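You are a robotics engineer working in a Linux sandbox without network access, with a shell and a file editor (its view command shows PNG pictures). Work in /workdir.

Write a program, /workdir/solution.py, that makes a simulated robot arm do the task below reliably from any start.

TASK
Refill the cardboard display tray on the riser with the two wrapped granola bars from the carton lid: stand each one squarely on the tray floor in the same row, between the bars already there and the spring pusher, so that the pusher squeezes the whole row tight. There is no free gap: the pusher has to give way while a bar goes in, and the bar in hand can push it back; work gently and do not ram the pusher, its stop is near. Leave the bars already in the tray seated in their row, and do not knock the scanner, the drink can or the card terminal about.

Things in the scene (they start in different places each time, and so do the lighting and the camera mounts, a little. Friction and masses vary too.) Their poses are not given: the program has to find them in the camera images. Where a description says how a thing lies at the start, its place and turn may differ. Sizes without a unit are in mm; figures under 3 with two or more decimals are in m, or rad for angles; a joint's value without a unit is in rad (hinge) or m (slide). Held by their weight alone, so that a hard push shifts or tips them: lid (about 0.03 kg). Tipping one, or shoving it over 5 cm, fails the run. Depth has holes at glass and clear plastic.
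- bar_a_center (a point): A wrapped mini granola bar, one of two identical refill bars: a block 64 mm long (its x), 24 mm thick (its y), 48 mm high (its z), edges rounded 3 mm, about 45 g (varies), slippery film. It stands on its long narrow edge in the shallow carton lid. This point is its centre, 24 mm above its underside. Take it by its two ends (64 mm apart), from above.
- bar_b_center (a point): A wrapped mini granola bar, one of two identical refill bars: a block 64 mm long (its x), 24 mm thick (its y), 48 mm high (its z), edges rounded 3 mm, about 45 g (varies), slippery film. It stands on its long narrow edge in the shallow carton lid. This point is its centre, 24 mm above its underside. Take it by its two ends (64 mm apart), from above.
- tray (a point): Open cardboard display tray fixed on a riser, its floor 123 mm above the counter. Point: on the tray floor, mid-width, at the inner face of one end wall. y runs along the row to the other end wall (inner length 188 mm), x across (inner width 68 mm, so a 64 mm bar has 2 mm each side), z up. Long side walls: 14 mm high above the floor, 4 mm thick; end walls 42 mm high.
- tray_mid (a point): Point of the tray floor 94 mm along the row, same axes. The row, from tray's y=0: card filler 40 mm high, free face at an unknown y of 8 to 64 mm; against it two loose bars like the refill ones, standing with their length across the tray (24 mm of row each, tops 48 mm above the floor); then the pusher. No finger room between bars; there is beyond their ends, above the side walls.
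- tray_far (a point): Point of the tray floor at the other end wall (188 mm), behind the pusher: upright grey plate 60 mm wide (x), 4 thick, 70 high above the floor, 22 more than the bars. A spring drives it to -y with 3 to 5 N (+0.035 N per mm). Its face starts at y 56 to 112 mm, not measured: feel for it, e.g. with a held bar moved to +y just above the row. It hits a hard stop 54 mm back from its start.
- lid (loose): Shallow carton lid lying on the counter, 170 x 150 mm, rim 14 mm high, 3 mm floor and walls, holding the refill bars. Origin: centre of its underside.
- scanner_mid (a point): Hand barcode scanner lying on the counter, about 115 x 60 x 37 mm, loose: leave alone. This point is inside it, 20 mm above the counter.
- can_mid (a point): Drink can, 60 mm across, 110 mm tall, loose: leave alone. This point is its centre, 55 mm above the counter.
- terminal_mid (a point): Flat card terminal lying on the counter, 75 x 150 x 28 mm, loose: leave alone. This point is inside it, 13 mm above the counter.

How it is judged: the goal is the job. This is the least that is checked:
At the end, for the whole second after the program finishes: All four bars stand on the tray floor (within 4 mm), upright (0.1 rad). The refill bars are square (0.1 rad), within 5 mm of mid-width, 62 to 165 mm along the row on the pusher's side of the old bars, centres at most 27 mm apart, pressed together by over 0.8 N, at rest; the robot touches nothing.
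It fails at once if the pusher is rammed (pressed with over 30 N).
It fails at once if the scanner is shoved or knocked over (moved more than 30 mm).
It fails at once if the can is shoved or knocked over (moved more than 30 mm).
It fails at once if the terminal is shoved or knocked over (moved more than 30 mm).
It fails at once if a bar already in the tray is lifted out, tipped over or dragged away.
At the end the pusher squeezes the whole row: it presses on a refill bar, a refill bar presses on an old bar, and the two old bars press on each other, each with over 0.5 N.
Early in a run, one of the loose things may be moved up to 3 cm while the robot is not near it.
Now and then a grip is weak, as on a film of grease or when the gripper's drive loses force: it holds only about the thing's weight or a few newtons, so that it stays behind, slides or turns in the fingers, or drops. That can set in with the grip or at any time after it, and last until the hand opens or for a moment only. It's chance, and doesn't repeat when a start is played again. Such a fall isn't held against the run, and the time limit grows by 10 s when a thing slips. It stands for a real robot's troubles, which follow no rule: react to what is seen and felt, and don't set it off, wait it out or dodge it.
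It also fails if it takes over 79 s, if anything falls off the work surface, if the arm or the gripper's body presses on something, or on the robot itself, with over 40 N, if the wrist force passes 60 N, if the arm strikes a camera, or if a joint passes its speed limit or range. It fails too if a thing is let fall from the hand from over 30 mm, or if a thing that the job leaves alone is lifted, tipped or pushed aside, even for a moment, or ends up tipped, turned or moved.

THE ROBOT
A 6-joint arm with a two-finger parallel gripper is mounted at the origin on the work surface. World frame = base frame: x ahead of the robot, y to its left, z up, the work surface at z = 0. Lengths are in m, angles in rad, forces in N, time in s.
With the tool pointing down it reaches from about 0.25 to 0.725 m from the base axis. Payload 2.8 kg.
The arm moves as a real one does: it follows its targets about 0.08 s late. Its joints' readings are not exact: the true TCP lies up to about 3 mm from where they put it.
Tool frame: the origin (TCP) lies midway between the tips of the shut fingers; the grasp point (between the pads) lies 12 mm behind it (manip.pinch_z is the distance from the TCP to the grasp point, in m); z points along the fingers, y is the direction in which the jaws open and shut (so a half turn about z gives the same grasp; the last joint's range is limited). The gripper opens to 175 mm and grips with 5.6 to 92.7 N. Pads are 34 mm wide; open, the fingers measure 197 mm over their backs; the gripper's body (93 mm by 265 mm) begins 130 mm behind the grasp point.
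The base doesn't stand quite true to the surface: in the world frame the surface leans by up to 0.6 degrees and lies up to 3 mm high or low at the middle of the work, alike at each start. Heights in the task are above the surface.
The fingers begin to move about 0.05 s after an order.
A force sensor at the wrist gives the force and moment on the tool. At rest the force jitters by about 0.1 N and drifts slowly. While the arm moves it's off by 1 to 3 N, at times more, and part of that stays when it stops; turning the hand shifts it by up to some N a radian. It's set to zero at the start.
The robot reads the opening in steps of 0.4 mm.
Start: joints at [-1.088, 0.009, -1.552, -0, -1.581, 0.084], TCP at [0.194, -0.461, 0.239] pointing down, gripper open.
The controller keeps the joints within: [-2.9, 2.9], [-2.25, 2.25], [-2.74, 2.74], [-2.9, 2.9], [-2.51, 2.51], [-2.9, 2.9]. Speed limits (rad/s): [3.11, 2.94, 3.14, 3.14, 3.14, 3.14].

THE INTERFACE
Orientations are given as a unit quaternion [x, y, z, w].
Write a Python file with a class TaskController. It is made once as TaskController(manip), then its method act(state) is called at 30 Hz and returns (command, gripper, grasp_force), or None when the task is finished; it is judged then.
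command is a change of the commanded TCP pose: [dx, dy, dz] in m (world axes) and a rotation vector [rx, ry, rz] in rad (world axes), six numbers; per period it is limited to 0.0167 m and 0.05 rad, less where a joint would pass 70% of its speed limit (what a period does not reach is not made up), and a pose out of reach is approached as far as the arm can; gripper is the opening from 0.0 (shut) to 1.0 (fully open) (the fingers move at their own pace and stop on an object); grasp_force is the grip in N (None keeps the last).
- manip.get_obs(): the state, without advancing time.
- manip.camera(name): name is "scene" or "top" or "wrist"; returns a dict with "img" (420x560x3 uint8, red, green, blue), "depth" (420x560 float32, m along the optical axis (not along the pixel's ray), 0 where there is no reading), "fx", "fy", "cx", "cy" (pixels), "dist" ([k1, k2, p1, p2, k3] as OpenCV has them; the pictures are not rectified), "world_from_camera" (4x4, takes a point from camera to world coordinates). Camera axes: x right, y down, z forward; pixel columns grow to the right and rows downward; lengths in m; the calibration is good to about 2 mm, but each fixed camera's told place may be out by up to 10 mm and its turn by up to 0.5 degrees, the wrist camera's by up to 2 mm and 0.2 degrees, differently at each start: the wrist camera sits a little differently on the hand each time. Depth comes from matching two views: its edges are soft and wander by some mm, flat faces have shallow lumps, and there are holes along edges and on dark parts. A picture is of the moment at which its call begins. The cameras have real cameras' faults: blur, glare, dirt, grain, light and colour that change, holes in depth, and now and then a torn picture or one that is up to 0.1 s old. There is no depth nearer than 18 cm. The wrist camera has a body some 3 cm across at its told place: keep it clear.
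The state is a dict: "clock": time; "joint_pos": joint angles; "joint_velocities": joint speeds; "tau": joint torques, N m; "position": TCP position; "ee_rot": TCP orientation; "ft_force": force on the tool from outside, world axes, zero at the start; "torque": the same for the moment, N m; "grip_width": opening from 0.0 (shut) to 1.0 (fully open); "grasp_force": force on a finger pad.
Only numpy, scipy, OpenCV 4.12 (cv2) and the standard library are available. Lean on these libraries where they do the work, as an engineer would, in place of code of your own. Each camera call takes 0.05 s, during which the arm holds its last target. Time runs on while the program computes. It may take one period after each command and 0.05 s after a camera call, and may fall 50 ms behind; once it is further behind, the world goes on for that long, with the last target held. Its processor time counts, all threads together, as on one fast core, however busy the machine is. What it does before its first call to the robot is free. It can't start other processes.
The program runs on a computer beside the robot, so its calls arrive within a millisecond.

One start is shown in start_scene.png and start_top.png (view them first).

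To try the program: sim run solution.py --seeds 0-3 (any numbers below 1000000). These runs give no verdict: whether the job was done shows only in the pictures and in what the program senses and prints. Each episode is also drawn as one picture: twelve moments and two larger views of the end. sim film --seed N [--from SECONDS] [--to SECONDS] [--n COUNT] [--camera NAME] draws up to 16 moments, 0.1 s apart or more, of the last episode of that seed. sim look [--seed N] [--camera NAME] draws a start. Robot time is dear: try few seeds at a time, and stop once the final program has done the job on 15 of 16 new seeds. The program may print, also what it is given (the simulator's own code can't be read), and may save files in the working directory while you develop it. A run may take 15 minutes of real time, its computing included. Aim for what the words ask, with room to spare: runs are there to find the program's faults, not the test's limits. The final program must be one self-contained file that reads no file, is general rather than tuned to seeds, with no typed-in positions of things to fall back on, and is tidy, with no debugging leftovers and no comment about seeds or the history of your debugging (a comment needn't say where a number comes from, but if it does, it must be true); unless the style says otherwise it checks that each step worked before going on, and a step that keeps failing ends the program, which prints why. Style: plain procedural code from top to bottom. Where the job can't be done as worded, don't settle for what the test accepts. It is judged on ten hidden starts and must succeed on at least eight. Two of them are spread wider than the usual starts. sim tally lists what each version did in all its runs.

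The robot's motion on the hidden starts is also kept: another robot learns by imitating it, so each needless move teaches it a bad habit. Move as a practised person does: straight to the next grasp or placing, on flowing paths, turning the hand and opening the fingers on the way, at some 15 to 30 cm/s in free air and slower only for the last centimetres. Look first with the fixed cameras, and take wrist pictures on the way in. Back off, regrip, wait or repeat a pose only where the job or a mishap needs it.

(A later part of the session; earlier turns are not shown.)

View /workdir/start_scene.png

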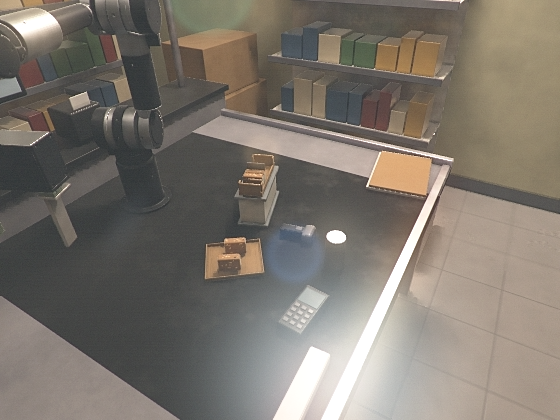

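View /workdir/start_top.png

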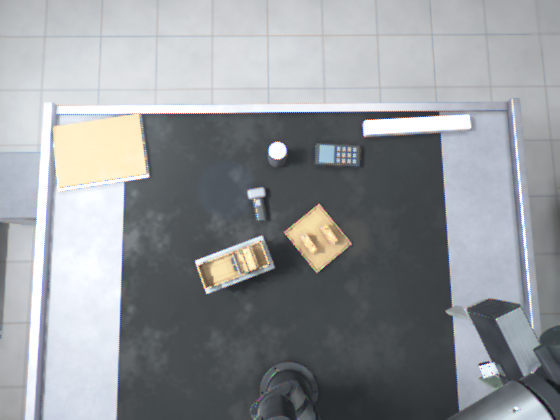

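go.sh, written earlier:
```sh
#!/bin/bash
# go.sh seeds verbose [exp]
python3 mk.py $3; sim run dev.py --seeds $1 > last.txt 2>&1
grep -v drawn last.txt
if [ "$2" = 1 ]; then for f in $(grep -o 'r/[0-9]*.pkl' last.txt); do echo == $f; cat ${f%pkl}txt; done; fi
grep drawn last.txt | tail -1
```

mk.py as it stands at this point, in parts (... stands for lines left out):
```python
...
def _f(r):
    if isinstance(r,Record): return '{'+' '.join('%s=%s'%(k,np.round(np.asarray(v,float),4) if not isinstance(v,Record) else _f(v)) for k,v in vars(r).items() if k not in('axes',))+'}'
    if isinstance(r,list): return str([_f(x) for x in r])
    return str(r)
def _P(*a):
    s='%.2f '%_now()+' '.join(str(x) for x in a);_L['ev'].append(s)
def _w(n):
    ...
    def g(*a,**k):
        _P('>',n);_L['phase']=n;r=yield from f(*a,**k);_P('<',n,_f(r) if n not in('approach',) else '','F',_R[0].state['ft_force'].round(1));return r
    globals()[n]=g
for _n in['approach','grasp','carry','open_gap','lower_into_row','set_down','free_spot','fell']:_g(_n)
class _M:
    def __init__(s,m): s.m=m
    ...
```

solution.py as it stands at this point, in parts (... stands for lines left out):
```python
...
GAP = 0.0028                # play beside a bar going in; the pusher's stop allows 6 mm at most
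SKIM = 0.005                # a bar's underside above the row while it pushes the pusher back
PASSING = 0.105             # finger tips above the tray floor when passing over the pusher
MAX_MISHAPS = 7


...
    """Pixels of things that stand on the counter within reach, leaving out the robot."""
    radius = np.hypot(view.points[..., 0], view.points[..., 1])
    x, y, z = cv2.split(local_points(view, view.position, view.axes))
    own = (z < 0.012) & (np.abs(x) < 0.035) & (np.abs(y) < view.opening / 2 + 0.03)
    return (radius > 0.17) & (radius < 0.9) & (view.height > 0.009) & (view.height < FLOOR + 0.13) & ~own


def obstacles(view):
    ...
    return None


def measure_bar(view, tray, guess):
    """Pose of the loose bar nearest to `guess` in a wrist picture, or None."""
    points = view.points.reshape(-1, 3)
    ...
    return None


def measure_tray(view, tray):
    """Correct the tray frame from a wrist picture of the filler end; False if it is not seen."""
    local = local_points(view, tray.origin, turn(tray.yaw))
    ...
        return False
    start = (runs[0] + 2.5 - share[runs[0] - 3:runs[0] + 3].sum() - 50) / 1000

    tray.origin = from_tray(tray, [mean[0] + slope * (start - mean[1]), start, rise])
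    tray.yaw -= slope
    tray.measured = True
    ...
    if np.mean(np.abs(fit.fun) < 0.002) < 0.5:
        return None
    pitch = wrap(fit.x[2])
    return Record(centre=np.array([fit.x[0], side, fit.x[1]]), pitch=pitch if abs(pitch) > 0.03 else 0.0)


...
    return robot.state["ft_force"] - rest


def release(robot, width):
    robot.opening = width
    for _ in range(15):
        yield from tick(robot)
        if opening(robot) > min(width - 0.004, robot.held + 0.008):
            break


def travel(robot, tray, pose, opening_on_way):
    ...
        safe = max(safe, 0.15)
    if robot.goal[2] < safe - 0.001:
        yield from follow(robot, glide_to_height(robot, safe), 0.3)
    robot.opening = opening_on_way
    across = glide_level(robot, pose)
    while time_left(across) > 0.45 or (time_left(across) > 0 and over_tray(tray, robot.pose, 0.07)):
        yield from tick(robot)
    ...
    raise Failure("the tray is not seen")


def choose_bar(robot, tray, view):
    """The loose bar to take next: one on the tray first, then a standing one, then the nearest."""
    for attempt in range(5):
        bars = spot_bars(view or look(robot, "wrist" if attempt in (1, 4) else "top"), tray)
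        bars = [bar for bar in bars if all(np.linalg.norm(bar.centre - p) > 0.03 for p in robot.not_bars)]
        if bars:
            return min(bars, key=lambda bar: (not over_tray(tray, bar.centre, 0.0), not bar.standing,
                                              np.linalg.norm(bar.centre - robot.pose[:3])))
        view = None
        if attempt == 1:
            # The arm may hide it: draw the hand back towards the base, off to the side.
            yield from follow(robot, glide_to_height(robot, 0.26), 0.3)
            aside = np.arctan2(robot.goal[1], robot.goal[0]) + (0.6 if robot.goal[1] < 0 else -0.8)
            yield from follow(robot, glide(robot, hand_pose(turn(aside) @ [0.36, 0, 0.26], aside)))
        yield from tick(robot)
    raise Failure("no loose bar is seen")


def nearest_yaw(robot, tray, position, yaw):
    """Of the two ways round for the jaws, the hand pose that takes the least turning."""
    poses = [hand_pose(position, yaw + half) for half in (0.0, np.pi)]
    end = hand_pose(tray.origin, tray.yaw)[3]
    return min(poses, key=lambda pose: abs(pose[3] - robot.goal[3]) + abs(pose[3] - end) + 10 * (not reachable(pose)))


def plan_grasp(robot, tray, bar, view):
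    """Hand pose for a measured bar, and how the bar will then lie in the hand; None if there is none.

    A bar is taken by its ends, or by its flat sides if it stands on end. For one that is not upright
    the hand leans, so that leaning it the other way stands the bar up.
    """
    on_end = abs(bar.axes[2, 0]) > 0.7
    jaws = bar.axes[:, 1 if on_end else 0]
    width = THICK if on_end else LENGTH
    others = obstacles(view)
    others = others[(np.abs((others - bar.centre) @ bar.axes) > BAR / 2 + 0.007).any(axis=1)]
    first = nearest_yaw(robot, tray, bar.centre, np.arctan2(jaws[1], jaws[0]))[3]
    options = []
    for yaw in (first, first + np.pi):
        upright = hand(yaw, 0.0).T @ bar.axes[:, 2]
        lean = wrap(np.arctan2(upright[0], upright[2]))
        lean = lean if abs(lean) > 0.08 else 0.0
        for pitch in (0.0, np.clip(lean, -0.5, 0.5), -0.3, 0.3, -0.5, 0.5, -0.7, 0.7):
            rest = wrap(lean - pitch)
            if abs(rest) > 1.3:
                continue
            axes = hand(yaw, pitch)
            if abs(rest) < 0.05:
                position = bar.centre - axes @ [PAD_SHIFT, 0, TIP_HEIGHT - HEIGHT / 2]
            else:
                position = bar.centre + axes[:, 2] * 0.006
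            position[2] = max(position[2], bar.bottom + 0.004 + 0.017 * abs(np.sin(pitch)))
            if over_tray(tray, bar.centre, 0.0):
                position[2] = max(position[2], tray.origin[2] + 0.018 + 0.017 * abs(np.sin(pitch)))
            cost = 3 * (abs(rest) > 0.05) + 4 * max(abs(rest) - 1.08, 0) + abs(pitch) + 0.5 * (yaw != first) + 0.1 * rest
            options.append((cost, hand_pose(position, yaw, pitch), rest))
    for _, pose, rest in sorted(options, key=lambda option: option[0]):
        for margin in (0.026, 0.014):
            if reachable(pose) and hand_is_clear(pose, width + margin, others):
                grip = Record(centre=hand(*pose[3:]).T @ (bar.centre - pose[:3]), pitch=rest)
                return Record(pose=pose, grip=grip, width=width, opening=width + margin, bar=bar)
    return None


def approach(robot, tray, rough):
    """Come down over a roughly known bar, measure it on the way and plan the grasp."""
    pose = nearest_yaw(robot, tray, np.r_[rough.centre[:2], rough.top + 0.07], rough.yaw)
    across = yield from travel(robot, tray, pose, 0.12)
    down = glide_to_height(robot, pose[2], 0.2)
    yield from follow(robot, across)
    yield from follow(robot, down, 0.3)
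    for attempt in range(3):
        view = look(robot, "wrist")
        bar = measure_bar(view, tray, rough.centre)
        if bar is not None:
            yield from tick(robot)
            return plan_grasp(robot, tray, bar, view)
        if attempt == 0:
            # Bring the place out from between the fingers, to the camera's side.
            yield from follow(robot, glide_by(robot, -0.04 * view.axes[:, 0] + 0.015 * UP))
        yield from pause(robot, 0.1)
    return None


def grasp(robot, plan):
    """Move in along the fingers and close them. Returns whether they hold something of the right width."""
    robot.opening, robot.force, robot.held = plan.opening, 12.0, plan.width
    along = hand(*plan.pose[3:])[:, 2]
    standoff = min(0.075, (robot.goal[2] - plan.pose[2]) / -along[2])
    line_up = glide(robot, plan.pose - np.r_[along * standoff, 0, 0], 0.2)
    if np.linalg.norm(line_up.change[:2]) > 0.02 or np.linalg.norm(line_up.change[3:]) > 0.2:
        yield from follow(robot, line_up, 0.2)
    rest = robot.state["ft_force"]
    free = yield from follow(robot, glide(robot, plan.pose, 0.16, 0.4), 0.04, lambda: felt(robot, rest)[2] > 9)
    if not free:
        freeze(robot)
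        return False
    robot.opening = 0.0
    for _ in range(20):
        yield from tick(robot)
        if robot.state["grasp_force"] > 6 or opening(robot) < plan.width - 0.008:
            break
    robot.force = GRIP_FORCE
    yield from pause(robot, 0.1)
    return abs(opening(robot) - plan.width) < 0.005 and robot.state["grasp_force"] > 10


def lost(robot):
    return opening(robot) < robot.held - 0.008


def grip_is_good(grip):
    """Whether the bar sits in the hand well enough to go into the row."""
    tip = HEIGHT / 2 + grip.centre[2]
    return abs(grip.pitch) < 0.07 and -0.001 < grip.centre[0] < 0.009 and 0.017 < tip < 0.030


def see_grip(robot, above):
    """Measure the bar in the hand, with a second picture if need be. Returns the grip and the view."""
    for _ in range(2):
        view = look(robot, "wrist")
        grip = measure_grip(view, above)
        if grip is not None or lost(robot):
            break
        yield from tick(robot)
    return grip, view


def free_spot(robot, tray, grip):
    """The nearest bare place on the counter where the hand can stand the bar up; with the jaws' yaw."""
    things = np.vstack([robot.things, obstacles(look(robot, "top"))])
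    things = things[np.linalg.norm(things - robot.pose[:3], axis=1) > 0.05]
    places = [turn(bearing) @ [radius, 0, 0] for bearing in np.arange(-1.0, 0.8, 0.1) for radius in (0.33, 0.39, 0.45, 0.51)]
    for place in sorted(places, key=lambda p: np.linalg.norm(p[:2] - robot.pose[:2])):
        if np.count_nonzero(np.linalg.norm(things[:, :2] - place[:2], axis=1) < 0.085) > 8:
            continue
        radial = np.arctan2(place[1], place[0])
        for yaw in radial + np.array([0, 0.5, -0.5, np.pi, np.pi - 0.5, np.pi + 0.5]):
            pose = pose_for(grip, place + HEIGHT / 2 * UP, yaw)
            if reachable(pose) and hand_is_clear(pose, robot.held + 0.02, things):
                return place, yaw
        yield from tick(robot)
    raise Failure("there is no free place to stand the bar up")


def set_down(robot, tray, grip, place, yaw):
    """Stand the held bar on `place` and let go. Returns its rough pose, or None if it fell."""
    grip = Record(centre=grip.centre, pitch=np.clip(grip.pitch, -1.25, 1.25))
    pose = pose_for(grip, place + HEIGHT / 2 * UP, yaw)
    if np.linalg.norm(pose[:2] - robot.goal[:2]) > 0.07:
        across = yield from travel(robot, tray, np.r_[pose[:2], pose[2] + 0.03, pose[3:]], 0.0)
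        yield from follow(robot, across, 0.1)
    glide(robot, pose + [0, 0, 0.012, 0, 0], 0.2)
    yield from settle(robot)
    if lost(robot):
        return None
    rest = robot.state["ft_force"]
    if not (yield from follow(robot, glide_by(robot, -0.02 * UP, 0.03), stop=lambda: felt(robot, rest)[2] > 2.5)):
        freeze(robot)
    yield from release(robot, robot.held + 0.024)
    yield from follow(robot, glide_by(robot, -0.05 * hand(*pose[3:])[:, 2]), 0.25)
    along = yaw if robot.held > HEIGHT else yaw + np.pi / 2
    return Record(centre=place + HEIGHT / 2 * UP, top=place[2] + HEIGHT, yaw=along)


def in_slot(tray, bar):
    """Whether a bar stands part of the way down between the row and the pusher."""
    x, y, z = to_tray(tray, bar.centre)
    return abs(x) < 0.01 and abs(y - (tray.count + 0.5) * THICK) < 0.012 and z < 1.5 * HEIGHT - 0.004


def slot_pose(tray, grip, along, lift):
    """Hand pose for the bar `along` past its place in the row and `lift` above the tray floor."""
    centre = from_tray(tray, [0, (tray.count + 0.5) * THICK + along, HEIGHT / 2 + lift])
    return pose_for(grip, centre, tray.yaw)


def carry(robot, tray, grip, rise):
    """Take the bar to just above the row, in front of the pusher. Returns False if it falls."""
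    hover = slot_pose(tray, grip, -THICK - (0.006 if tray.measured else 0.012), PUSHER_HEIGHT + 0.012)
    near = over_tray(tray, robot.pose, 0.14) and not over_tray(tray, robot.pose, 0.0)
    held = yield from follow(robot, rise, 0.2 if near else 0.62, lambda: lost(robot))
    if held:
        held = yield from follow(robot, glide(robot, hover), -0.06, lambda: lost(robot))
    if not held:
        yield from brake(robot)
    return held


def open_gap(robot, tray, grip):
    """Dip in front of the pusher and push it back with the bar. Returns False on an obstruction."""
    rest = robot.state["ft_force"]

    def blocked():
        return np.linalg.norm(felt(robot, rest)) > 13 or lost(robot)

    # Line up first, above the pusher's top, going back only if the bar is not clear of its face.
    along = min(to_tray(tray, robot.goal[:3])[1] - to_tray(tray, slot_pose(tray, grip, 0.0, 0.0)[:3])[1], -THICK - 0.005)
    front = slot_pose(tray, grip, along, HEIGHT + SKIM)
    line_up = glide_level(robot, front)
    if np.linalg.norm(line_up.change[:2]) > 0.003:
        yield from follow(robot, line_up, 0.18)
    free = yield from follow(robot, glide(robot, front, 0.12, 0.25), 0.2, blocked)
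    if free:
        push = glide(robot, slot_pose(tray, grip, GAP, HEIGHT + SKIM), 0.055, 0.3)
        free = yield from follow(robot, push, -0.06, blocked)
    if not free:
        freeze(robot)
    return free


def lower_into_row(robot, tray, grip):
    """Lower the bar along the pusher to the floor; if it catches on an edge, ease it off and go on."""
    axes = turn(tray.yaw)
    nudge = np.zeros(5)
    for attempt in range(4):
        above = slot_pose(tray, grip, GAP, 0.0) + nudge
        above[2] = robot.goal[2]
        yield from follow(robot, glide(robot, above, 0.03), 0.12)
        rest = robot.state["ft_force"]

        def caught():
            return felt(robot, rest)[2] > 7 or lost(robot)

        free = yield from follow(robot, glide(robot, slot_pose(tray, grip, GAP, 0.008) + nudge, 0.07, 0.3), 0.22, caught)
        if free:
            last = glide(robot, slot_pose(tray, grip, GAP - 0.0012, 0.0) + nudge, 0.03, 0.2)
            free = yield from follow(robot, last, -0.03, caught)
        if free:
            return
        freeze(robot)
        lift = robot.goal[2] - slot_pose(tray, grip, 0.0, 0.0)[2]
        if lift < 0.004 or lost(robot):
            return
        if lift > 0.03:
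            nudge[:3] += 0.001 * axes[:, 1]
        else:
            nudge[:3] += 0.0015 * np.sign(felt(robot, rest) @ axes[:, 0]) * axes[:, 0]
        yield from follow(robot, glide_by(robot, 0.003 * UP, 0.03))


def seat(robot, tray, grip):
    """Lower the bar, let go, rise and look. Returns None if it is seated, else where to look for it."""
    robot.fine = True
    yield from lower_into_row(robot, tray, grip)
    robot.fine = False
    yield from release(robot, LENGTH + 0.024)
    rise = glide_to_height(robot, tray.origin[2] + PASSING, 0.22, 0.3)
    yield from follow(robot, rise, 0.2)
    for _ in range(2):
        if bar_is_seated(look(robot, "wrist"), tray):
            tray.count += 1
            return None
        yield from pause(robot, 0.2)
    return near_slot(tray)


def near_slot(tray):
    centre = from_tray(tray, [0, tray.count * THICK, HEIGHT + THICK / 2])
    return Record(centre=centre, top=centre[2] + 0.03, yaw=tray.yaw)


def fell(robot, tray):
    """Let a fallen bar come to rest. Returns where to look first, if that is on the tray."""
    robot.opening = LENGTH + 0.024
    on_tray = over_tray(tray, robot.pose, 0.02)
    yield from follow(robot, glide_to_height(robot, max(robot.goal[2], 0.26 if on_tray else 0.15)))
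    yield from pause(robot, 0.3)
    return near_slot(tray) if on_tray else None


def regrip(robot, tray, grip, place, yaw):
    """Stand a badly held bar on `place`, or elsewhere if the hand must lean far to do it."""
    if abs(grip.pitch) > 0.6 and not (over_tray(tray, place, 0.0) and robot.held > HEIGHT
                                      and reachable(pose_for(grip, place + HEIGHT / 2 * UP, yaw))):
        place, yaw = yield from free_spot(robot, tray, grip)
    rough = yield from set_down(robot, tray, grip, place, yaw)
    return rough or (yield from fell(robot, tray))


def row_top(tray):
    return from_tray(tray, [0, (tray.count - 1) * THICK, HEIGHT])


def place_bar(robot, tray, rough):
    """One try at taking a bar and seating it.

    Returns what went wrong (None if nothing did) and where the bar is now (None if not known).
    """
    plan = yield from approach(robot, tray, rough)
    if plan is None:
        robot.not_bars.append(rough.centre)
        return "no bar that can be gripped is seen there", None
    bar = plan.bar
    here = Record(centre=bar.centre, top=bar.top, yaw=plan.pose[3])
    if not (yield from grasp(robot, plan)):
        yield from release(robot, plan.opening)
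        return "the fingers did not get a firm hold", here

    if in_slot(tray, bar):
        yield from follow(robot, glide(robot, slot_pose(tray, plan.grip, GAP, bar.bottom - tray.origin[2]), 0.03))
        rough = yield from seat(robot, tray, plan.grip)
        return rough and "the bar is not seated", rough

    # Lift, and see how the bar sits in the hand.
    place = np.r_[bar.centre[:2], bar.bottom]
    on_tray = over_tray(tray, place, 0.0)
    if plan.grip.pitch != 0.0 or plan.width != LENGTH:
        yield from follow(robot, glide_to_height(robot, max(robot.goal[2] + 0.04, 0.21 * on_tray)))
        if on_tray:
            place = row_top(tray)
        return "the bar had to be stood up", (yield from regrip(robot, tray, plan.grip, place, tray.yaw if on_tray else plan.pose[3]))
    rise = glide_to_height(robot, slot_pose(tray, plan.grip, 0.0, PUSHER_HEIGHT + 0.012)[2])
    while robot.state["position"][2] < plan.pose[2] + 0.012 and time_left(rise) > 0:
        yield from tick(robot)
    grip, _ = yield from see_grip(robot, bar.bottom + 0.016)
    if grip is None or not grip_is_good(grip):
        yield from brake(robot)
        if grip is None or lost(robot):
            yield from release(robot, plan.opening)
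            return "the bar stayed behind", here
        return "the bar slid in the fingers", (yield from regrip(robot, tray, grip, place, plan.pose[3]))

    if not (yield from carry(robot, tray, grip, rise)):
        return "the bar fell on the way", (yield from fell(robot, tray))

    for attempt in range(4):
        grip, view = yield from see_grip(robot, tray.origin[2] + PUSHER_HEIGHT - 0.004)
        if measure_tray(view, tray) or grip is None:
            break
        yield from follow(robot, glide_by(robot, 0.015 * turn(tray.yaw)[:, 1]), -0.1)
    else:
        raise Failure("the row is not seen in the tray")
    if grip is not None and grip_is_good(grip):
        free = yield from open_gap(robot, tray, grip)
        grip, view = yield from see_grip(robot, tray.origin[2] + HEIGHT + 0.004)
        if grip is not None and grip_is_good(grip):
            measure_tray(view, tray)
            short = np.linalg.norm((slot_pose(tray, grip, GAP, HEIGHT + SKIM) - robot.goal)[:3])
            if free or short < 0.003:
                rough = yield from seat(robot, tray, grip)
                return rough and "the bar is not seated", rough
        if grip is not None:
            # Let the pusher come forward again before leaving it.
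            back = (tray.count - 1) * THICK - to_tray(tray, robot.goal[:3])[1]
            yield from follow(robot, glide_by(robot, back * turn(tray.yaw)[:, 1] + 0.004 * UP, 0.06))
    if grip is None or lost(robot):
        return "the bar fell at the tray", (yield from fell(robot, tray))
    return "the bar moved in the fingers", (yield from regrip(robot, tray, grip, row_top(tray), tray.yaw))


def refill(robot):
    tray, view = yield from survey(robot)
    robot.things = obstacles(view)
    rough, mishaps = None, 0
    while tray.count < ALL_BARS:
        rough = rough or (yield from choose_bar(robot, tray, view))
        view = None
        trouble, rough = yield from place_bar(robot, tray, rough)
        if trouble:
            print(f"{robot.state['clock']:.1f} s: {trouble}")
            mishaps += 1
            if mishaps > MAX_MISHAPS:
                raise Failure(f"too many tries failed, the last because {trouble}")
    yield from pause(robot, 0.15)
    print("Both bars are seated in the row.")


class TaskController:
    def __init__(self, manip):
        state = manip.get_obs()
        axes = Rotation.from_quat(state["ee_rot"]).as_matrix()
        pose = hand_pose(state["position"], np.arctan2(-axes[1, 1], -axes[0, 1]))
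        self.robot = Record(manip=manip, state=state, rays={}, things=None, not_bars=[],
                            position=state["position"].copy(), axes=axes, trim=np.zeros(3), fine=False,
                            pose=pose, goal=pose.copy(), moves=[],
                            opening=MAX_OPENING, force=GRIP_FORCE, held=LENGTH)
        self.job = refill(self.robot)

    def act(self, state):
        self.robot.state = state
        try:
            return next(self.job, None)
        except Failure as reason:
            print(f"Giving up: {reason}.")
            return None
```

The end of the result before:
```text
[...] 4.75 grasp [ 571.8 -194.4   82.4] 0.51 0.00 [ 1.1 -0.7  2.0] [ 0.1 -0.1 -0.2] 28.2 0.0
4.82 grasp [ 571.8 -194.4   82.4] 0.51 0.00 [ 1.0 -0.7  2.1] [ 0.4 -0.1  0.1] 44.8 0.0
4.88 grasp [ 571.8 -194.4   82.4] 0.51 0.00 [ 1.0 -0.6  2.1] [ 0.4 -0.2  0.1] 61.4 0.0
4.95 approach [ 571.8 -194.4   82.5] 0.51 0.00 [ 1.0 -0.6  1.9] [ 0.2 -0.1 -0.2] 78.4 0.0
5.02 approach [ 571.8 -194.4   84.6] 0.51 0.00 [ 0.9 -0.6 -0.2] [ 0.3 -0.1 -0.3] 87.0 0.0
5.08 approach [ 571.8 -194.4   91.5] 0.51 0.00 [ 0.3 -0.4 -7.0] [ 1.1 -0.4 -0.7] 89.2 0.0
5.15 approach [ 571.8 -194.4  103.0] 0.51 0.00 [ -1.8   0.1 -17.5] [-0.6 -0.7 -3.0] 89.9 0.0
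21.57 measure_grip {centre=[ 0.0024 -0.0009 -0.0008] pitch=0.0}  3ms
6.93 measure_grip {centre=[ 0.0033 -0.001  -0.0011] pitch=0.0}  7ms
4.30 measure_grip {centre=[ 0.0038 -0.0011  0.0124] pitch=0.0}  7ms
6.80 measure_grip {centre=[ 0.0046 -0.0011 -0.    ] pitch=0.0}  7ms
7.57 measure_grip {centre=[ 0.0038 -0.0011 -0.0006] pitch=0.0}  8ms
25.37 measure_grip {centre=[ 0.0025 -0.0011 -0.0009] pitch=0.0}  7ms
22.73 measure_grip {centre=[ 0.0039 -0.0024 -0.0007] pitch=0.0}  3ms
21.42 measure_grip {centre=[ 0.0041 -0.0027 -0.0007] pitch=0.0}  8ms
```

```bash
cd /workdir; python3 - <<'E'
s=open('solution.py').read()
def rep(a,b):
    global s
    assert s.count(a)==1,(s.count(a),a)
    s=s.replace(a,b)
rep("[mean[0] + slope * (start - mean[1]), start, rise]","[mean[0] + slope * (start - mean[1]) - EDGE_BIAS, start, rise]")
rep("MAX_MISHAPS = 7","EDGE_BIAS = 0.0008          # depth shows the riser this far to +x of where touching the walls finds it\nMAX_MISHAPS = 8")
rep('''    own = (z < 0.012) & (np.abs(x) < 0.035) & (np.abs(y) < view.opening / 2 + 0.03)
''','''    own = (z < 0.012) & (np.abs(x) < 0.035) & (np.abs(y) < view.opening / 2 + 0.03)
    own |= (z < -0.12) & (np.abs(x) < 0.11) & (np.abs(y) < 0.16)
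''')
rep(s[s.index("def measure_bar"):s.index("def measure_tray")],'''def measure_bar(view, tray, guess, radius=0.085):
    """Pose of the loose bar nearest to `guess` in a wrist picture, or None."""
    points = view.points.reshape(-1, 3)
    x, y, z = cv2.split(local_points(view, guess, np.eye(3)))
    left = loose_pixels(view, tray) & (np.hypot(x, y) < radius) & (np.abs(z) < 0.07)
    counter = view.counter @ [guess[0], guess[1], 1]
    for _ in range(4):
        if left.sum() < 300:
            break
        normal, offset = main_plane(view.points[left])
        on_plane = left & (np.abs(view.points @ np.float32(normal) - offset) < 0.002)
        fits = [bar_under_face(points[blob], normal) for blob in blobs(on_plane, 300)]
        fits = [fit for fit in fits if fit is not None]
        for centre, axes in sorted(fits, key=lambda fit: np.linalg.norm(fit[0][:2] - guess[:2])):
            half = np.abs(axes[2]) @ BAR / 2
            if centre[2] - half > counter - 0.007:
                # A stale picture taken on the way down shows everything too low, the counter included.
                centre[2] += max(-0.007 - counter, 0.0)
                return Record(centre=centre, axes=axes, top=centre[2] + half, bottom=centre[2] - half,
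                              yaw=np.arctan2(*axes[1::-1, int(abs(axes[2, 0]) > 0.7)]))
        left &= ~on_plane
    return None


''')
rep('''    robot.opening = opening_on_way
''','''    robot.opening = opening_on_way
''')
a=s.index("def choose_bar");b=s.index("class TaskController")
s=s[:a]+'''def choose_bar(robot, tray, view):
    """The loose bar to take next: one on the tray first, then a standing one, then the nearest."""
    def misses(bar):
        return sum(np.linalg.norm(bar.centre[:2] - place[:2]) < 0.03 for place in robot.misses)

    for attempt, camera in enumerate(["top", "wrist", "top", "top", "scene"]):
        bars = [bar for bar in spot_bars(view or look(robot, camera), tray) if misses(bar) < 2]
        if bars:
            return min(bars, key=lambda bar: (misses(bar), not over_tray(tray, bar.centre, 0.0), not bar.standing,
                                              np.linalg.norm(bar.centre - robot.pose[:3])))
        view = None
        if attempt == 1:
            # The arm may hide it: swing it aside.
            yield from follow(robot, glide_to_height(robot, 0.26), 0.3)
            aside = np.arctan2(robot.goal[1], robot.goal[0]) + (0.9 if robot.goal[1] < -0.25 else -0.9)
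            yield from follow(robot, glide(robot, hand_pose(turn(aside) @ [0.4, 0, 0.26], aside + 0.8)))
        yield from tick(robot)
    raise Failure("no loose bar is seen")


def search_tray(robot, tray):
    """Look down on the whole tray for a bar that is not in its place. Returns it, or None."""
    robot.opening = 0.12
    yield from follow(robot, glide_to_height(robot, tray.origin[2] + 0.14), 0.2)
    glide_level(robot, hand_pose(from_tray(tray, [0, (tray.count + 2) * THICK, 0]), tray.yaw))
    yield from settle(robot)
    for _ in range(2):
        view = look(robot, "wrist")
        if bar_is_seated(view, tray):
            tray.count += 1
            return None
        bar = measure_bar(view, tray, from_tray(tray, [0, tray.middle, HEIGHT]), 0.14)
        if bar is not None:
            return bar
        yield from pause(robot, 0.1)
    return None


def nearest_yaw(robot, tray, position, yaw):
    """Of the two ways round for the jaws, the hand pose that takes the least turning."""
    poses = [hand_pose(position, yaw + half) for half in (0.0, np.pi)]
    end = hand_pose(tray.origin, tray.yaw)[3]
    return min(poses, key=lambda pose: abs(pose[3] - robot.goal[3]) + abs(pose[3] - end) + 10 * (not reachable(pose)))


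def grasp_options(robot, tray, bar):
    """Ways to grip a bar, each with a cost.

    Best is by its ends, in line with it, ready for the row. A bar that lies or stands on end is gripped
    with the hand leaning, so that leaning it the other way stands the bar up. Failing that, any grip
    will do that gets it to a free place.
    """
    useful = 1 if abs(bar.axes[2, 0]) > 0.7 else 0
    lowest = max(bar.bottom + 0.004, tray.origin[2] + 0.018 if over_tray(tray, bar.centre, 0.0) else 0.0)
    for jaws in np.flatnonzero(np.abs(bar.axes[2]) < 0.65):
        first = nearest_yaw(robot, tray, bar.centre, np.arctan2(*bar.axes[1::-1, jaws]))[3]
        for flip in (0, 1):
            yaw = first + flip * np.pi
            upright = hand(yaw, 0.0).T @ bar.axes[:, 2]
            lean = wrap(np.arctan2(upright[0], upright[2]))
            lean = lean if abs(lean) > 0.08 else 0.0
            for pitch in {0.0, float(np.clip(lean, -0.5, 0.5)), -0.3, 0.3, -0.5, 0.5, -0.7, 0.7}:
                axes = hand(yaw, pitch)
                rest, height = wrap(lean - pitch), HEIGHT / 2
                cost = abs(pitch) + 0.5 * flip
                if jaws == 0 and abs(rest) < 0.01:
                    position = bar.centre - axes @ [PAD_SHIFT, 0, TIP_HEIGHT - HEIGHT / 2]
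                    position[2] = max(position[2], lowest)
                    yield cost, hand_pose(position, yaw, pitch), Record(jaws=jaws, pitch=0.0, height=height, ready=True)
                if jaws == useful and abs(rest) < 1.3:
                    cost += 3 + 4 * max(abs(rest) - 1.08, 0) + 0.1 * rest
                else:
                    cost, rest, height = cost + 7, 0.0 - pitch, (bar.top - bar.bottom) / 2
                for aside, raised in ((0, 0), (0.01, 0), (-0.01, 0), (0, 0.008), (0.012, 0.008), (-0.012, 0.008), (0, 0.014)):
                    position = bar.centre + axes @ [aside, 0, 0.006]
                    position[2] = max(position[2], lowest + 0.017 * abs(np.sin(pitch))) + raised
                    if position[2] < bar.top - 0.007:
                        yield (cost + 60 * abs(aside) + 120 * raised, hand_pose(position, yaw, pitch),
                               Record(jaws=jaws, pitch=rest, height=height, ready=False))


def plan_grasp(robot, tray, bar, view):
    """The cheapest grasp that the arm reaches without touching anything else, or None."""
    others = obstacles(view)
    others = others[(np.abs((others - bar.centre) @ bar.axes) > BAR / 2 + 0.007).any(axis=1)]
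    if not over_tray(tray, bar.centre, 0.0):
        others = np.vstack([others, robot.things[robot.things[:, 2] > FLOOR]])
    for _, pose, grip in sorted(grasp_options(robot, tray, bar), key=lambda option: option[0]):
        for margin in (0.026, 0.014):
            if hand_is_clear(pose, BAR[grip.jaws] + margin, others) and reachable(pose):
                grip.centre = hand(*pose[3:]).T @ (bar.centre - pose[:3])
                return Record(pose=pose, grip=grip, opening=BAR[grip.jaws] + margin, bar=bar)
    return None


def approach(robot, tray, rough):
    """Come down over a roughly known bar, measure it on the way and plan the grasp."""
    height = max(rough.top + 0.07, tray.origin[2] + PASSING if over_tray(tray, rough.centre, 0.1) else 0.12)
    pose = nearest_yaw(robot, tray, np.r_[rough.centre[:2], height], rough.yaw)
    across = yield from travel(robot, tray, pose, 0.12)
    down = glide_to_height(robot, height, 0.2)
    yield from follow(robot, across)
    yield from follow(robot, down, 0.3)
    for attempt in range(3):
        view = look(robot, "wrist")
        bar = measure_bar(view, tray, rough.centre)
        if bar is not None:
            yield from tick(robot)
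            return plan_grasp(robot, tray, bar, view)
        if attempt == 0:
            # Bring the place out from between the fingers, to the camera's side.
            glide_by(robot, -0.04 * view.axes[:, 0] + 0.015 * UP)
        yield from settle(robot)
    return None


def grasp(robot, plan):
    """Move in along the fingers and close them. Returns whether they hold the bar firmly."""
    robot.opening, robot.force, robot.held = plan.opening, 12.0, BAR[plan.grip.jaws]
    along = hand(*plan.pose[3:])[:, 2]
    line_up = glide(robot, plan.pose + np.r_[along * (robot.goal[2] - plan.pose[2]) / along[2], 0, 0], 0.2)
    if plan.grip.ready and plan.pose[4] == 0.0 and plan.bar.top < FLOOR:
        yield from follow(robot, line_up, 0.5)
    else:
        yield from settle(robot)
    rest = robot.state["ft_force"]
    speed = 0.17 if plan.grip.ready and plan.bar.top < FLOOR else 0.09
    if not (yield from follow(robot, glide(robot, plan.pose, speed), 0.02, lambda: felt(robot, rest)[2] > 10)):
        freeze(robot)
        return False
    robot.opening = robot.held - 0.02
    for _ in range(20):
        yield from tick(robot)
        if robot.state["grasp_force"] > 6 or lost(robot):
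            break
    robot.force = GRIP_FORCE
    yield from pause(robot, 0.1)
    return abs(opening(robot) - robot.held) < 0.005 and not weak(robot)


def lost(robot):
    return opening(robot) < robot.held - 0.008


def weak(robot):
    return robot.state["grasp_force"] < 0.3 * GRIP_FORCE or lost(robot)


def grip_is_good(robot, grip):
    """Whether the bar sits in the hand well enough to go into the row."""
    if grip is None or weak(robot):
        return False
    return abs(grip.pitch) < 0.07 and 0.0 < grip.centre[0] < 0.009 and 0.017 < HEIGHT / 2 + grip.centre[2] < 0.030


def see_grip(robot, above):
    """Measure the bar in the hand, with a second picture if need be. Returns the grip and the view."""
    for _ in range(2):
        view = look(robot, "wrist")
        grip = measure_grip(view, above)
        if grip_is_good(robot, grip) or weak(robot):
            break
        yield from tick(robot)
    return grip, view


def free_spot(robot, grip):
    """The nearest bare place on the counter where the hand can set the bar down; with the jaws' yaw."""
    things = np.vstack([robot.things, obstacles(look(robot, "top"))])
    things = things[np.linalg.norm(things - robot.pose[:3], axis=1) > 0.05]
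    places = [turn(bearing) @ [radius, 0, 0]
              for bearing in np.arange(-1.0, 0.8, 0.1) for radius in (0.33, 0.39, 0.45, 0.51, 0.57)]
    for place in sorted(places, key=lambda place: np.linalg.norm(place[:2] - robot.pose[:2])):
        if np.count_nonzero(np.linalg.norm(things[:, :2] - place[:2], axis=1) < 0.085) > 8:
            continue
        yaws = np.arctan2(place[1], place[0]) + np.array([0, 0.5, -0.5, np.pi, np.pi - 0.5, np.pi + 0.5])
        poses = [pose_for(grip, place + grip.height * UP, yaw) for yaw in yaws]
        for pose in sorted(poses, key=lambda pose: abs(pose[3] - robot.goal[3])):
            if reachable(pose) and hand_is_clear(pose, robot.held + 0.024, things):
                return place, pose[3]
        yield from tick(robot)
    raise Failure("there is no free place to set the bar down")


def set_down(robot, tray, grip, place, yaw):
    """Put the held bar on `place`, feeling for the touch, and let go. Returns its rough pose, if known."""
    pose = pose_for(grip, place + grip.height * UP, yaw)
    if np.linalg.norm(pose[:2] - robot.goal[:2]) > 0.07:
        over = np.r_[pose[:2], pose[2] + 0.03, pose[3], robot.goal[4]]
        yield from follow(robot, (yield from travel(robot, tray, over, robot.opening)), 0.2)
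    elif over_tray(tray, place, 0.0):
        yield from follow(robot, glide_level(robot, pose), 0.1)
    glide(robot, pose + [0, 0, 0.008, 0, 0], 0.15)
    yield from settle(robot)
    if lost(robot):
        return (yield from after_fall(robot, tray))
    rest = robot.state["ft_force"]
    if not (yield from follow(robot, glide_by(robot, -0.017 * UP, 0.025), stop=lambda: felt(robot, rest)[2] > 2.5)):
        freeze(robot)
    yield from release(robot)
    yield from follow(robot, glide_by(robot, -0.05 * hand(*pose[3:])[:, 2]), 0.2)
    return Record(centre=place + grip.height * UP, top=place[2] + 2 * grip.height,
                  yaw=yaw if robot.held == LENGTH else yaw + np.pi / 2)


def after_fall(robot, tray):
    """Let a fallen bar come to rest. Returns it if it is found on the tray."""
    robot.opening = LENGTH + 0.024
    if over_tray(tray, robot.pose, 0.05):
        return (yield from search_tray(robot, tray))
    yield from follow(robot, glide_to_height(robot, max(robot.goal[2], 0.15)))
    yield from pause(robot, 0.4)
    return None


def put_aside(robot, tray, grip, place=None):
    """Stand a badly held bar down for a fresh grip: on the row, on `place`, or on a free spot."""
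    if grip is None or lost(robot):
        return (yield from after_fall(robot, tray))
    grip.pitch = np.clip(grip.pitch, -1.25, 1.25)
    row = from_tray(tray, [0, (tray.count - 1) * THICK - 0.002, HEIGHT])
    if over_tray(tray, robot.pose, 0.0) and robot.held == LENGTH and reachable(pose_for(grip, row, tray.yaw)):
        place, yaw = row, tray.yaw
    elif place is not None and abs(grip.pitch) < 0.6:
        yaw = robot.goal[3]
    else:
        place, yaw = yield from free_spot(robot, grip)
    return (yield from set_down(robot, tray, grip, place, yaw))


def in_slot(tray, bar):
    """Whether a bar stands part of the way down between the row and the pusher."""
    x, y, z = to_tray(tray, bar.centre)
    return abs(x) < 0.01 and abs(y - (tray.count + 0.5) * THICK) < 0.012 and z < 1.5 * HEIGHT - 0.002


def slot_pose(tray, grip, along, lift):
    """Hand pose for the bar `along` past its place in the row and `lift` above the tray floor."""
    centre = from_tray(tray, [0, (tray.count + 0.5) * THICK + along, HEIGHT / 2 + lift])
    return pose_for(grip, centre, tray.yaw)


def lift_bar(robot, tray, plan):
    """Start lifting and see how the bar sits in the hand. Returns the grip and the rise, if it goes on."""
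    rise = glide_to_height(robot, slot_pose(tray, plan.grip, 0.0, HOVER)[2])
    yield from follow(robot, rise, stop=lambda: weak(robot) or robot.state["position"][2] > plan.pose[2] + 0.012)
    if not weak(robot):
        grip, _ = yield from see_grip(robot, plan.bar.bottom + 0.016)
        beside_tray = over_tray(tray, robot.pose, 0.14)
        if grip_is_good(robot, grip) and (yield from follow(robot, rise, 0.2 if beside_tray else 0.62, lambda: weak(robot))):
            return grip, True
    yield from brake(robot)
    yield from pause(robot, 0.1)
    grip, _ = yield from see_grip(robot, plan.bar.bottom + 0.016)
    return grip, False


def carry(robot, tray, grip):
    """Take the bar to above the row, in front of the pusher, and measure both there. Returns the grip."""
    hover = slot_pose(tray, grip, -THICK - (0.006 if tray.measured else 0.012), HOVER)
    if not (yield from follow(robot, glide(robot, hover), -0.06, lambda: lost(robot))):
        yield from brake(robot)
        return None
    for _ in range(4):
        grip, view = yield from see_grip(robot, tray.origin[2] + PUSHER_HEIGHT - 0.004)
        if measure_tray(view, tray) or tray.measured or grip is None:
            return grip
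        yield from follow(robot, glide_by(robot, 0.012 * turn(tray.yaw)[:, 1]), -0.1)
    raise Failure("the row is not seen in the tray")


def open_gap(robot, tray, grip):
    """Dip in front of the pusher and push it back with the bar. Returns the grip and whether the gap is open."""
    rest = robot.state["ft_force"]

    def trouble():
        return np.linalg.norm(felt(robot, rest)) > 13 or weak(robot)

    def past_place():
        return (robot.goal[:3] - slot_pose(tray, grip, 0.0, 0.0)[:3]) @ turn(tray.yaw)[:, 1]

    # Line up above the pusher's top, going back only if the bar is not clear of its face.
    front = slot_pose(tray, grip, min(past_place(), -THICK - 0.005), HEIGHT + SKIM)
    line_up = glide_level(robot, front)
    if np.linalg.norm(line_up.change[:2]) > 0.003:
        yield from follow(robot, line_up, 0.18)
    free = yield from follow(robot, glide(robot, front, 0.12, 0.25), 0.2, trouble)
    if free:
        push = glide(robot, slot_pose(tray, grip, GAP, HEIGHT + SKIM), 0.055, 0.3)
        free = yield from follow(robot, push, -0.06, trouble)
    if not free:
        freeze(robot)
        yield from pause(robot, 0.1)
    seen, view = yield from see_grip(robot, tray.origin[2] + HEIGHT + 0.004)
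    if grip_is_good(robot, seen):
        grip = seen
        measure_tray(view, tray)
        if abs(past_place() - GAP) < 0.004:
            return grip, True
    if seen is not None and not lost(robot):
        # Let the pusher come forward again before leaving it.
        back = min(-THICK - 0.008 - past_place(), 0.0) * turn(tray.yaw)[:, 1]
        yield from follow(robot, glide_by(robot, back + 0.003 * UP, 0.06))
        seen, _ = yield from see_grip(robot, tray.origin[2] + HEIGHT + 0.004)
    return seen, False


def lower_into_row(robot, tray, grip):
    """Lower the bar along the pusher to the floor; if it catches on an edge, ease it off and go on."""
    axes = turn(tray.yaw)
    nudge = np.zeros(5)
    for _ in range(4):
        yield from follow(robot, glide_level(robot, slot_pose(tray, grip, GAP, 0.0) + nudge), 0.12)
        rest = robot.state["ft_force"]

        def caught():
            return felt(robot, rest)[2] > 7 or lost(robot)

        down = slot_pose(tray, grip, GAP, 0.008) + nudge
        down[2] = min(down[2], robot.goal[2])
        if (yield from follow(robot, glide(robot, down, 0.07, 0.3), 0.22, caught)):
            last = glide(robot, slot_pose(tray, grip, GAP - 0.0012, 0.0005) + nudge, 0.03, 0.2)
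            if (yield from follow(robot, last, -0.03, caught)):
                return
        freeze(robot)
        lift = robot.goal[2] - slot_pose(tray, grip, 0.0, 0.0)[2]
        if lift < 0.004 or weak(robot):
            return
        if lift > 0.03:
            nudge[:3] += 0.001 * axes[:, 1]
        else:
            nudge[:3] += 0.0015 * np.sign(felt(robot, rest) @ axes[:, 0]) * axes[:, 0]
        yield from follow(robot, glide_by(robot, 0.003 * UP, 0.03))


def seat(robot, tray, grip):
    """Lower the bar, let go, and look on the way up. Returns whether it is seated."""
    robot.fine = True
    yield from lower_into_row(robot, tray, grip)
    robot.fine = False
    yield from release(robot)
    yield from follow(robot, glide_to_height(robot, tray.origin[2] + PASSING, 0.22, 0.3), 0.2)
    if not bar_is_seated(look(robot, "wrist"), tray):
        return False
    tray.count += 1
    return True


def place_bar(robot, tray, rough):
    """One try at taking a bar and seating it.

    Returns what went wrong (None if nothing did) and where that bar is now (None if not known).
    """
    plan = yield from approach(robot, tray, rough)
    if plan is None:
        robot.misses.append(rough.centre)
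        return "no bar that can be gripped is seen there", None
    bar, grip = plan.bar, plan.grip

    if not (yield from grasp(robot, plan)):
        yield from back_out(robot, plan)
        return "the fingers did not get a firm hold", bar

    if in_slot(tray, bar) and grip.jaws == 0:
        robot.fine = True
        yield from follow(robot, glide(robot, slot_pose(tray, grip, GAP, bar.bottom - tray.origin[2]), 0.03))
    elif not grip.ready:
        above = tray.origin[2] + PASSING if over_tray(tray, bar.centre, 0.1) else robot.goal[2] + 0.04
        yield from follow(robot, glide_to_height(robot, above, 0.15))
        return "the bar has to be set down for a better grip", (yield from put_aside(robot, tray, grip))
    else:
        grip, going_on = yield from lift_bar(robot, tray, plan)
        if not going_on and (grip is None or lost(robot)):
            yield from back_out(robot, plan)
            return "the bar stayed behind", bar
        if not going_on:
            return "the grip gave way on lifting", (yield from put_aside(robot, tray, grip, np.r_[bar.centre[:2], bar.bottom]))

        grip = yield from carry(robot, tray, grip)
        if not grip_is_good(robot, grip):
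            return "the grip gave way on the way to the tray", (yield from put_aside(robot, tray, grip))

        grip, gap_is_open = yield from open_gap(robot, tray, grip)
        if not gap_is_open:
            return "the pusher was not pushed back", (yield from put_aside(robot, tray, grip))

    if not (yield from seat(robot, tray, grip)):
        return "the bar is not seen seated", (yield from search_tray(robot, tray))
    return None, None


def refill(robot):
    """The whole job."""
    tray, view = yield from survey(robot)
    robot.things = obstacles(view)
    rough, mishaps = None, 0
    while tray.count < ALL_BARS:
        if mishaps > MAX_MISHAPS:
            raise Failure(f"{mishaps} tries have failed")
        rough = rough or (yield from choose_bar(robot, tray, view))
        view = None
        trouble, rough = yield from place_bar(robot, tray, rough)
        if trouble:
            print(f"{robot.state['clock']:.1f} s: {trouble}")
            mishaps += 1
    yield from pause(robot, 0.2)
    print("Both bars are seated in the row.")


'''+s[b:]
rep("not_bars=[]","misses=[]")
rep("PASSING = ","HOVER = 0.082               # a bar's underside above the tray floor on arrival: over the pusher\nPASSING = ")
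rep('''def release(robot, width):
    robot.opening = width
    for _ in range(15):
        yield from tick(robot)
        if opening(robot) > min(width - 0.004, robot.held + 0.008):
            break
''','''def release(robot, margin=0.024):
    """Open the fingers until they are off the bar."""
    robot.opening = robot.held + margin
    for _ in range(15):
        yield from tick(robot)
        if opening(robot) > robot.held + 0.008:
            break
''')
rep('''def lost(robot):''','''def back_out(robot, plan):
    """Open and draw the fingers back the way they came."""
    yield from release(robot, plan.opening - robot.held)
    yield from follow(robot, glide_by(robot, -0.04 * hand(*plan.pose[3:])[:, 2]), 0.25)


def lost(robot):''')
rep("pitch=pitch if abs(pitch) > 0.03 else 0.0)","pitch=pitch if abs(pitch) > 0.03 else 0.0,\n                  height=HEIGHT / 2)")
rep('''Returns the grip and the rise, if it goes on."""''','''Returns the grip and whether to go on."""''')
open('solution.py','w').write(s)
s=open('mk.py').read()
s=s.replace("'free_spot','fell'","'free_spot','after_fall','search_tray','lift_bar'").replace("    return str(r)\n","    if isinstance(r,tuple): return ' '.join(_f(x) for x in r)\n    return str(r)\n")
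open('mk.py','w').write(s)
E
cat > e_drop.py <<'E'
_S=dict(t0=None,done=False)
def _hook(robot,r):
    # fault: jaws go slack for a moment in a phase chosen from the layout
    if _S['done']: return r
    if 'k' not in _S: _S['k']=FAULTS[int(np.random.default_rng().integers(len(FAULTS)))];print('FAULT',_S['k'])
    ph,delay,dur,mode=_S['k']
    if _S['t0'] is None and _L.get('phase')==ph: _S['t0']=_now()+delay
    if _S['t0'] is not None and _now()>_S['t0']:
        if _now()>_S['t0']+dur or robot.opening>.07: _S['done']=True;return r
        return (r[0],.0655/.175,r[2]) if mode=='slack' else (r[0],r[1],5.6)
    return r
E
(cat e_drop.py; echo "FAULTS=[('carry',.7,.3,'slack')]") > e1.py; ./go.sh 5-6 1 e1.py | cut -c1-220
```

```text
seed 5: ran (30.55 s, 0.05 s of it while the program computed)
  peaks (forces smoothed over 0.04 s; joint_speed as a share of its limit): {'wrist_N': 35.45, 'joint_speed': 0.26}
  printed:
    FAULT ('carry', 0.7, 0.3, 'slack')
    5.7 s: the grip gave way on the way to the tray
    11.9 s: the grip gave way on lifting
    Both bars are seated in the row.
    r/22073205.pkl
seed 6: stopped at 35.07 s: the arm or the gripper's body pressed on something with over 40 N (35.07 s)
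  peaks (forces smoothed over 0.04 s; joint_speed as a share of its limit): {'wrist_N': 43.48, 'joint_speed': 0.7}
  printed:
    FAULT ('carry', 0.7, 0.3, 'slack')
    7.3 s: the grip gave way on the way to the tray
    27.5 s: the bar has to be set down for a better grip
2 run
== r/22073205.pkl
0.00 find_tray {origin=[0.5533 0.1702 0.123 ] yaw=-0.159 centre=[0.5623 0.2262] count=2.0 middle=0.0568 measured=0.0}  5ms
0.00 spot_bars ['{centre=[ 0.4777 -0.261   0.0289] top=0.0529 yaw=0.1058 standing=1.0}', '{centre=[ 0.4626 -0.1978  0.0297] top=0.0537 yaw=0.0663 standing=1.0}']  7ms
0.00 > approach
1.88 measure_bar {centre=[ 0.4816 -0.2619  0.025 ] top=0.0493 bottom=0.0007 yaw=0.107}  15ms
1.97 plan_grasp {pose=[ 0.4812 -0.258   0.024   0.107   0.    ] grip={jaws=0.0 pitch=0.0 height=0.024 ready=1.0 centre=[ 0.004  0.    -0.001]} opening=0.09 bar={centre=[ 0.4816 -0.2619  0.025 ] top=0.0493 bottom=0.0007 y
1.97 < approach  F [-0.7 -0.3 -2.2]
1.97 > grasp
3.20 < grasp True F [ 0.5 -0.1 -0.3]
3.20 > lift_bar
3.50 measure_grip {centre=[ 0.0033 -0.0008 -0.0008] pitch=0.0 height=0.024}  7ms
3.75 < lift_bar {centre=[ 0.0033 -0.0008 -0.0008] pitch=0.0 height=0.024} True F [ 0.8 -1.2 -1.8]
3.75 > carry
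5.12 < carry None F [1.5 3.3 0.3]
5.12 > after_fall
5.72 < after_fall None F [ 0.7 -0.4 -0.1]
5.72 spot_bars ['{centre=[ 0.4595 -0.1982  0.0262] top=0.0502 yaw=0.156 standing=1.0}', '{centre=[ 0.3878 -0.0414  0.0246] top=0.0486 yaw=2.5463 standing=1.0}']  19ms
5.72 > approach
6.87 measure_bar {centre=[ 0.3872 -0.0441  0.0209] top=0.0464 bottom=-0.0047 yaw=2.5497}  19ms
6.95 plan_grasp {pose=[ 0.3895 -0.0407  0.0204 -0.5918 -0.1194] grip={jaws=0.0 pitch=0.0 height=0.024 ready=1.0 centre=[ 0.004 -0.    -0.001]} opening=0.09 bar={centre=[ 0.3872 -0.0441  0.0209] top=0.0464 bottom=-0.0047 
6.95 < approach  F [ 0.2  0.5 -4.4]
6.95 > grasp
8.88 < grasp True F [ 0.7 -0.4  0.4]
8.88 > lift_bar
9.18 measure_grip {centre=[ 0.0052 -0.0009 -0.0008] pitch=0.1332 height=0.024}  8ms
9.27 measure_grip {centre=[ 0.0052 -0.0007 -0.0007] pitch=0.1255 height=0.024}  4ms
9.65 measure_grip {centre=[ 0.0051 -0.0009 -0.0006] pitch=0.1151 height=0.024}  8ms
9.73 measure_grip {centre=[ 0.0052 -0.001  -0.0007] pitch=0.1262 height=0.024}  7ms
9.82 < lift_bar {centre=[ 0.0052 -0.001  -0.0007] pitch=0.1262 height=0.024} False F [ 0.7 -0.3 -0.4]
9.82 > set_down
11.88 < set_down {centre=[ 0.3872 -0.0441  0.0193] top=0.0433 yaw=-0.5918} F [ 0.7 -1.7  0.4]
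11.88 > approach
12.75 measure_bar {centre=[ 0.3872 -0.0443  0.0206] top=0.0449 bottom=-0.0037 yaw=2.565}  12ms
12.83 plan_grasp {pose=[ 0.3894 -0.0409  0.0196 -0.5766  0.    ] grip={jaws=0.0 pitch=0.0 height=0.024 ready=1.0 centre=[ 0.004 -0.    -0.001]} opening=0.09 bar={centre=[ 0.3872 -0.0443  0.0206] top=0.0449 bottom=-0.0037
12.83 < approach  F [ 0.8 -0.2  0.1]
12.83 > grasp
14.07 < grasp True F [ 1.  -0.4 -0.2]
14.07 > lift_bar
14.37 measure_grip {centre=[ 0.0035 -0.001  -0.0004] pitch=0.0 height=0.024}  3ms
14.65 < lift_bar {centre=[ 0.0035 -0.001  -0.0004] pitch=0.0 height=0.024} True F [1.5 0.4 0.2]
14.65 > carry
16.15 measure_grip {centre=[ 0.0036 -0.0009 -0.0002] pitch=0.0 height=0.024}  4ms
16.15 measure_tray True {origin=[0.5552 0.1649 0.1183] yaw=-0.154 centre=[0.5639 0.221 ] count=2.0 middle=0.0568 measured=1.0} 7ms
16.15 < carry {centre=[ 0.0036 -0.0009 -0.0002] pitch=0.0 height=0.024} F [ 0.5 -0.6  1. ]
16.15 > open_gap
17.53 measure_grip {centre=[ 0.0037 -0.001  -0.0001] pitch=0.0 height=0.024}  3ms
17.53 measure_tray True {origin=[0.5551 0.1651 0.1181] yaw=-0.1523 centre=[0.5637 0.2212] count=2.0 middle=0.0568 measured=1.0} 7ms
17.53 < open_gap {centre=[ 0.0037 -0.001  -0.0001] pitch=0.0 height=0.024} True F [ 0.8 -4.4 -0.7]
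17.53 > lower_into_row
18.92 < lower_into_row None F [-0.8 -3.7  0.2]
19.52 bar_is_seated True  2ms
19.52 spot_bars ['{centre=[ 0.4612 -0.1977  0.0282] top=0.0522 yaw=0.0892 standing=1.0}']  11ms
19.52 > approach
21.72 measure_bar {centre=[ 0.4637 -0.1996  0.0247] top=0.0488 bottom=0.0006 yaw=0.0816}  11ms
21.80 plan_grasp {pose=[ 0.4634 -0.1956  0.0237  0.0816  0.    ] grip={jaws=0.0 pitch=0.0 height=0.024 ready=1.0 centre=[ 0.004  0.    -0.001]} opening=0.09 bar={centre=[ 0.4637 -0.1996  0.0247] top=0.0488 bottom=0.0006 
21.80 < approach  F [ 0.5  0.7 -2.1]
21.80 > grasp
23.03 < grasp True F [ 0.4 -0.1 -0.1]
23.03 > lift_bar
23.33 measure_grip {centre=[ 0.0035 -0.0009 -0.0006] pitch=0.0 height=0.024}  8ms
23.58 < lift_bar {centre=[ 0.0035 -0.0009 -0.0006] pitch=0.0 height=0.024} True F [-2.8 -0.9 -1.8]
23.58 > carry
25.62 measure_grip {centre=[ 0.0036 -0.0006 -0.0006] pitch=0.0 height=0.024}  7ms
25.62 measure_tray True {origin=[0.5551 0.1651 0.1182] yaw=-0.1521 centre=[0.5637 0.2213] count=3.0 middle=0.0568 measured=1.0} 4ms
25.62 < carry {centre=[ 0.0036 -0.0006 -0.0006] pitch=0.0 height=0.024} F [ 0.3 -0.4  0.1]
25.62 > open_gap
26.93 measure_grip {centre=[ 0.0036 -0.001  -0.0006] pitch=0.0 height=0.024}  7ms
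26.93 measure_tray True {origin=[0.5551 0.1649 0.118 ] yaw=-0.154 centre=[0.5638 0.221 ] count=3.0 middle=0.0568 measured=1.0} 4ms
26.93 < open_gap {centre=[ 0.0036 -0.001  -0.0006] pitch=0.0 height=0.024} True F [ 0.7 -4.8 -0.3]
26.93 > lower_into_row
28.32 < lower_into_row None F [ 0.1 -4.7  0.1]
28.95 bar_is_seated True  0ms
seed 6 drawn, picture: /workdir/pics/film_21_6.png
```

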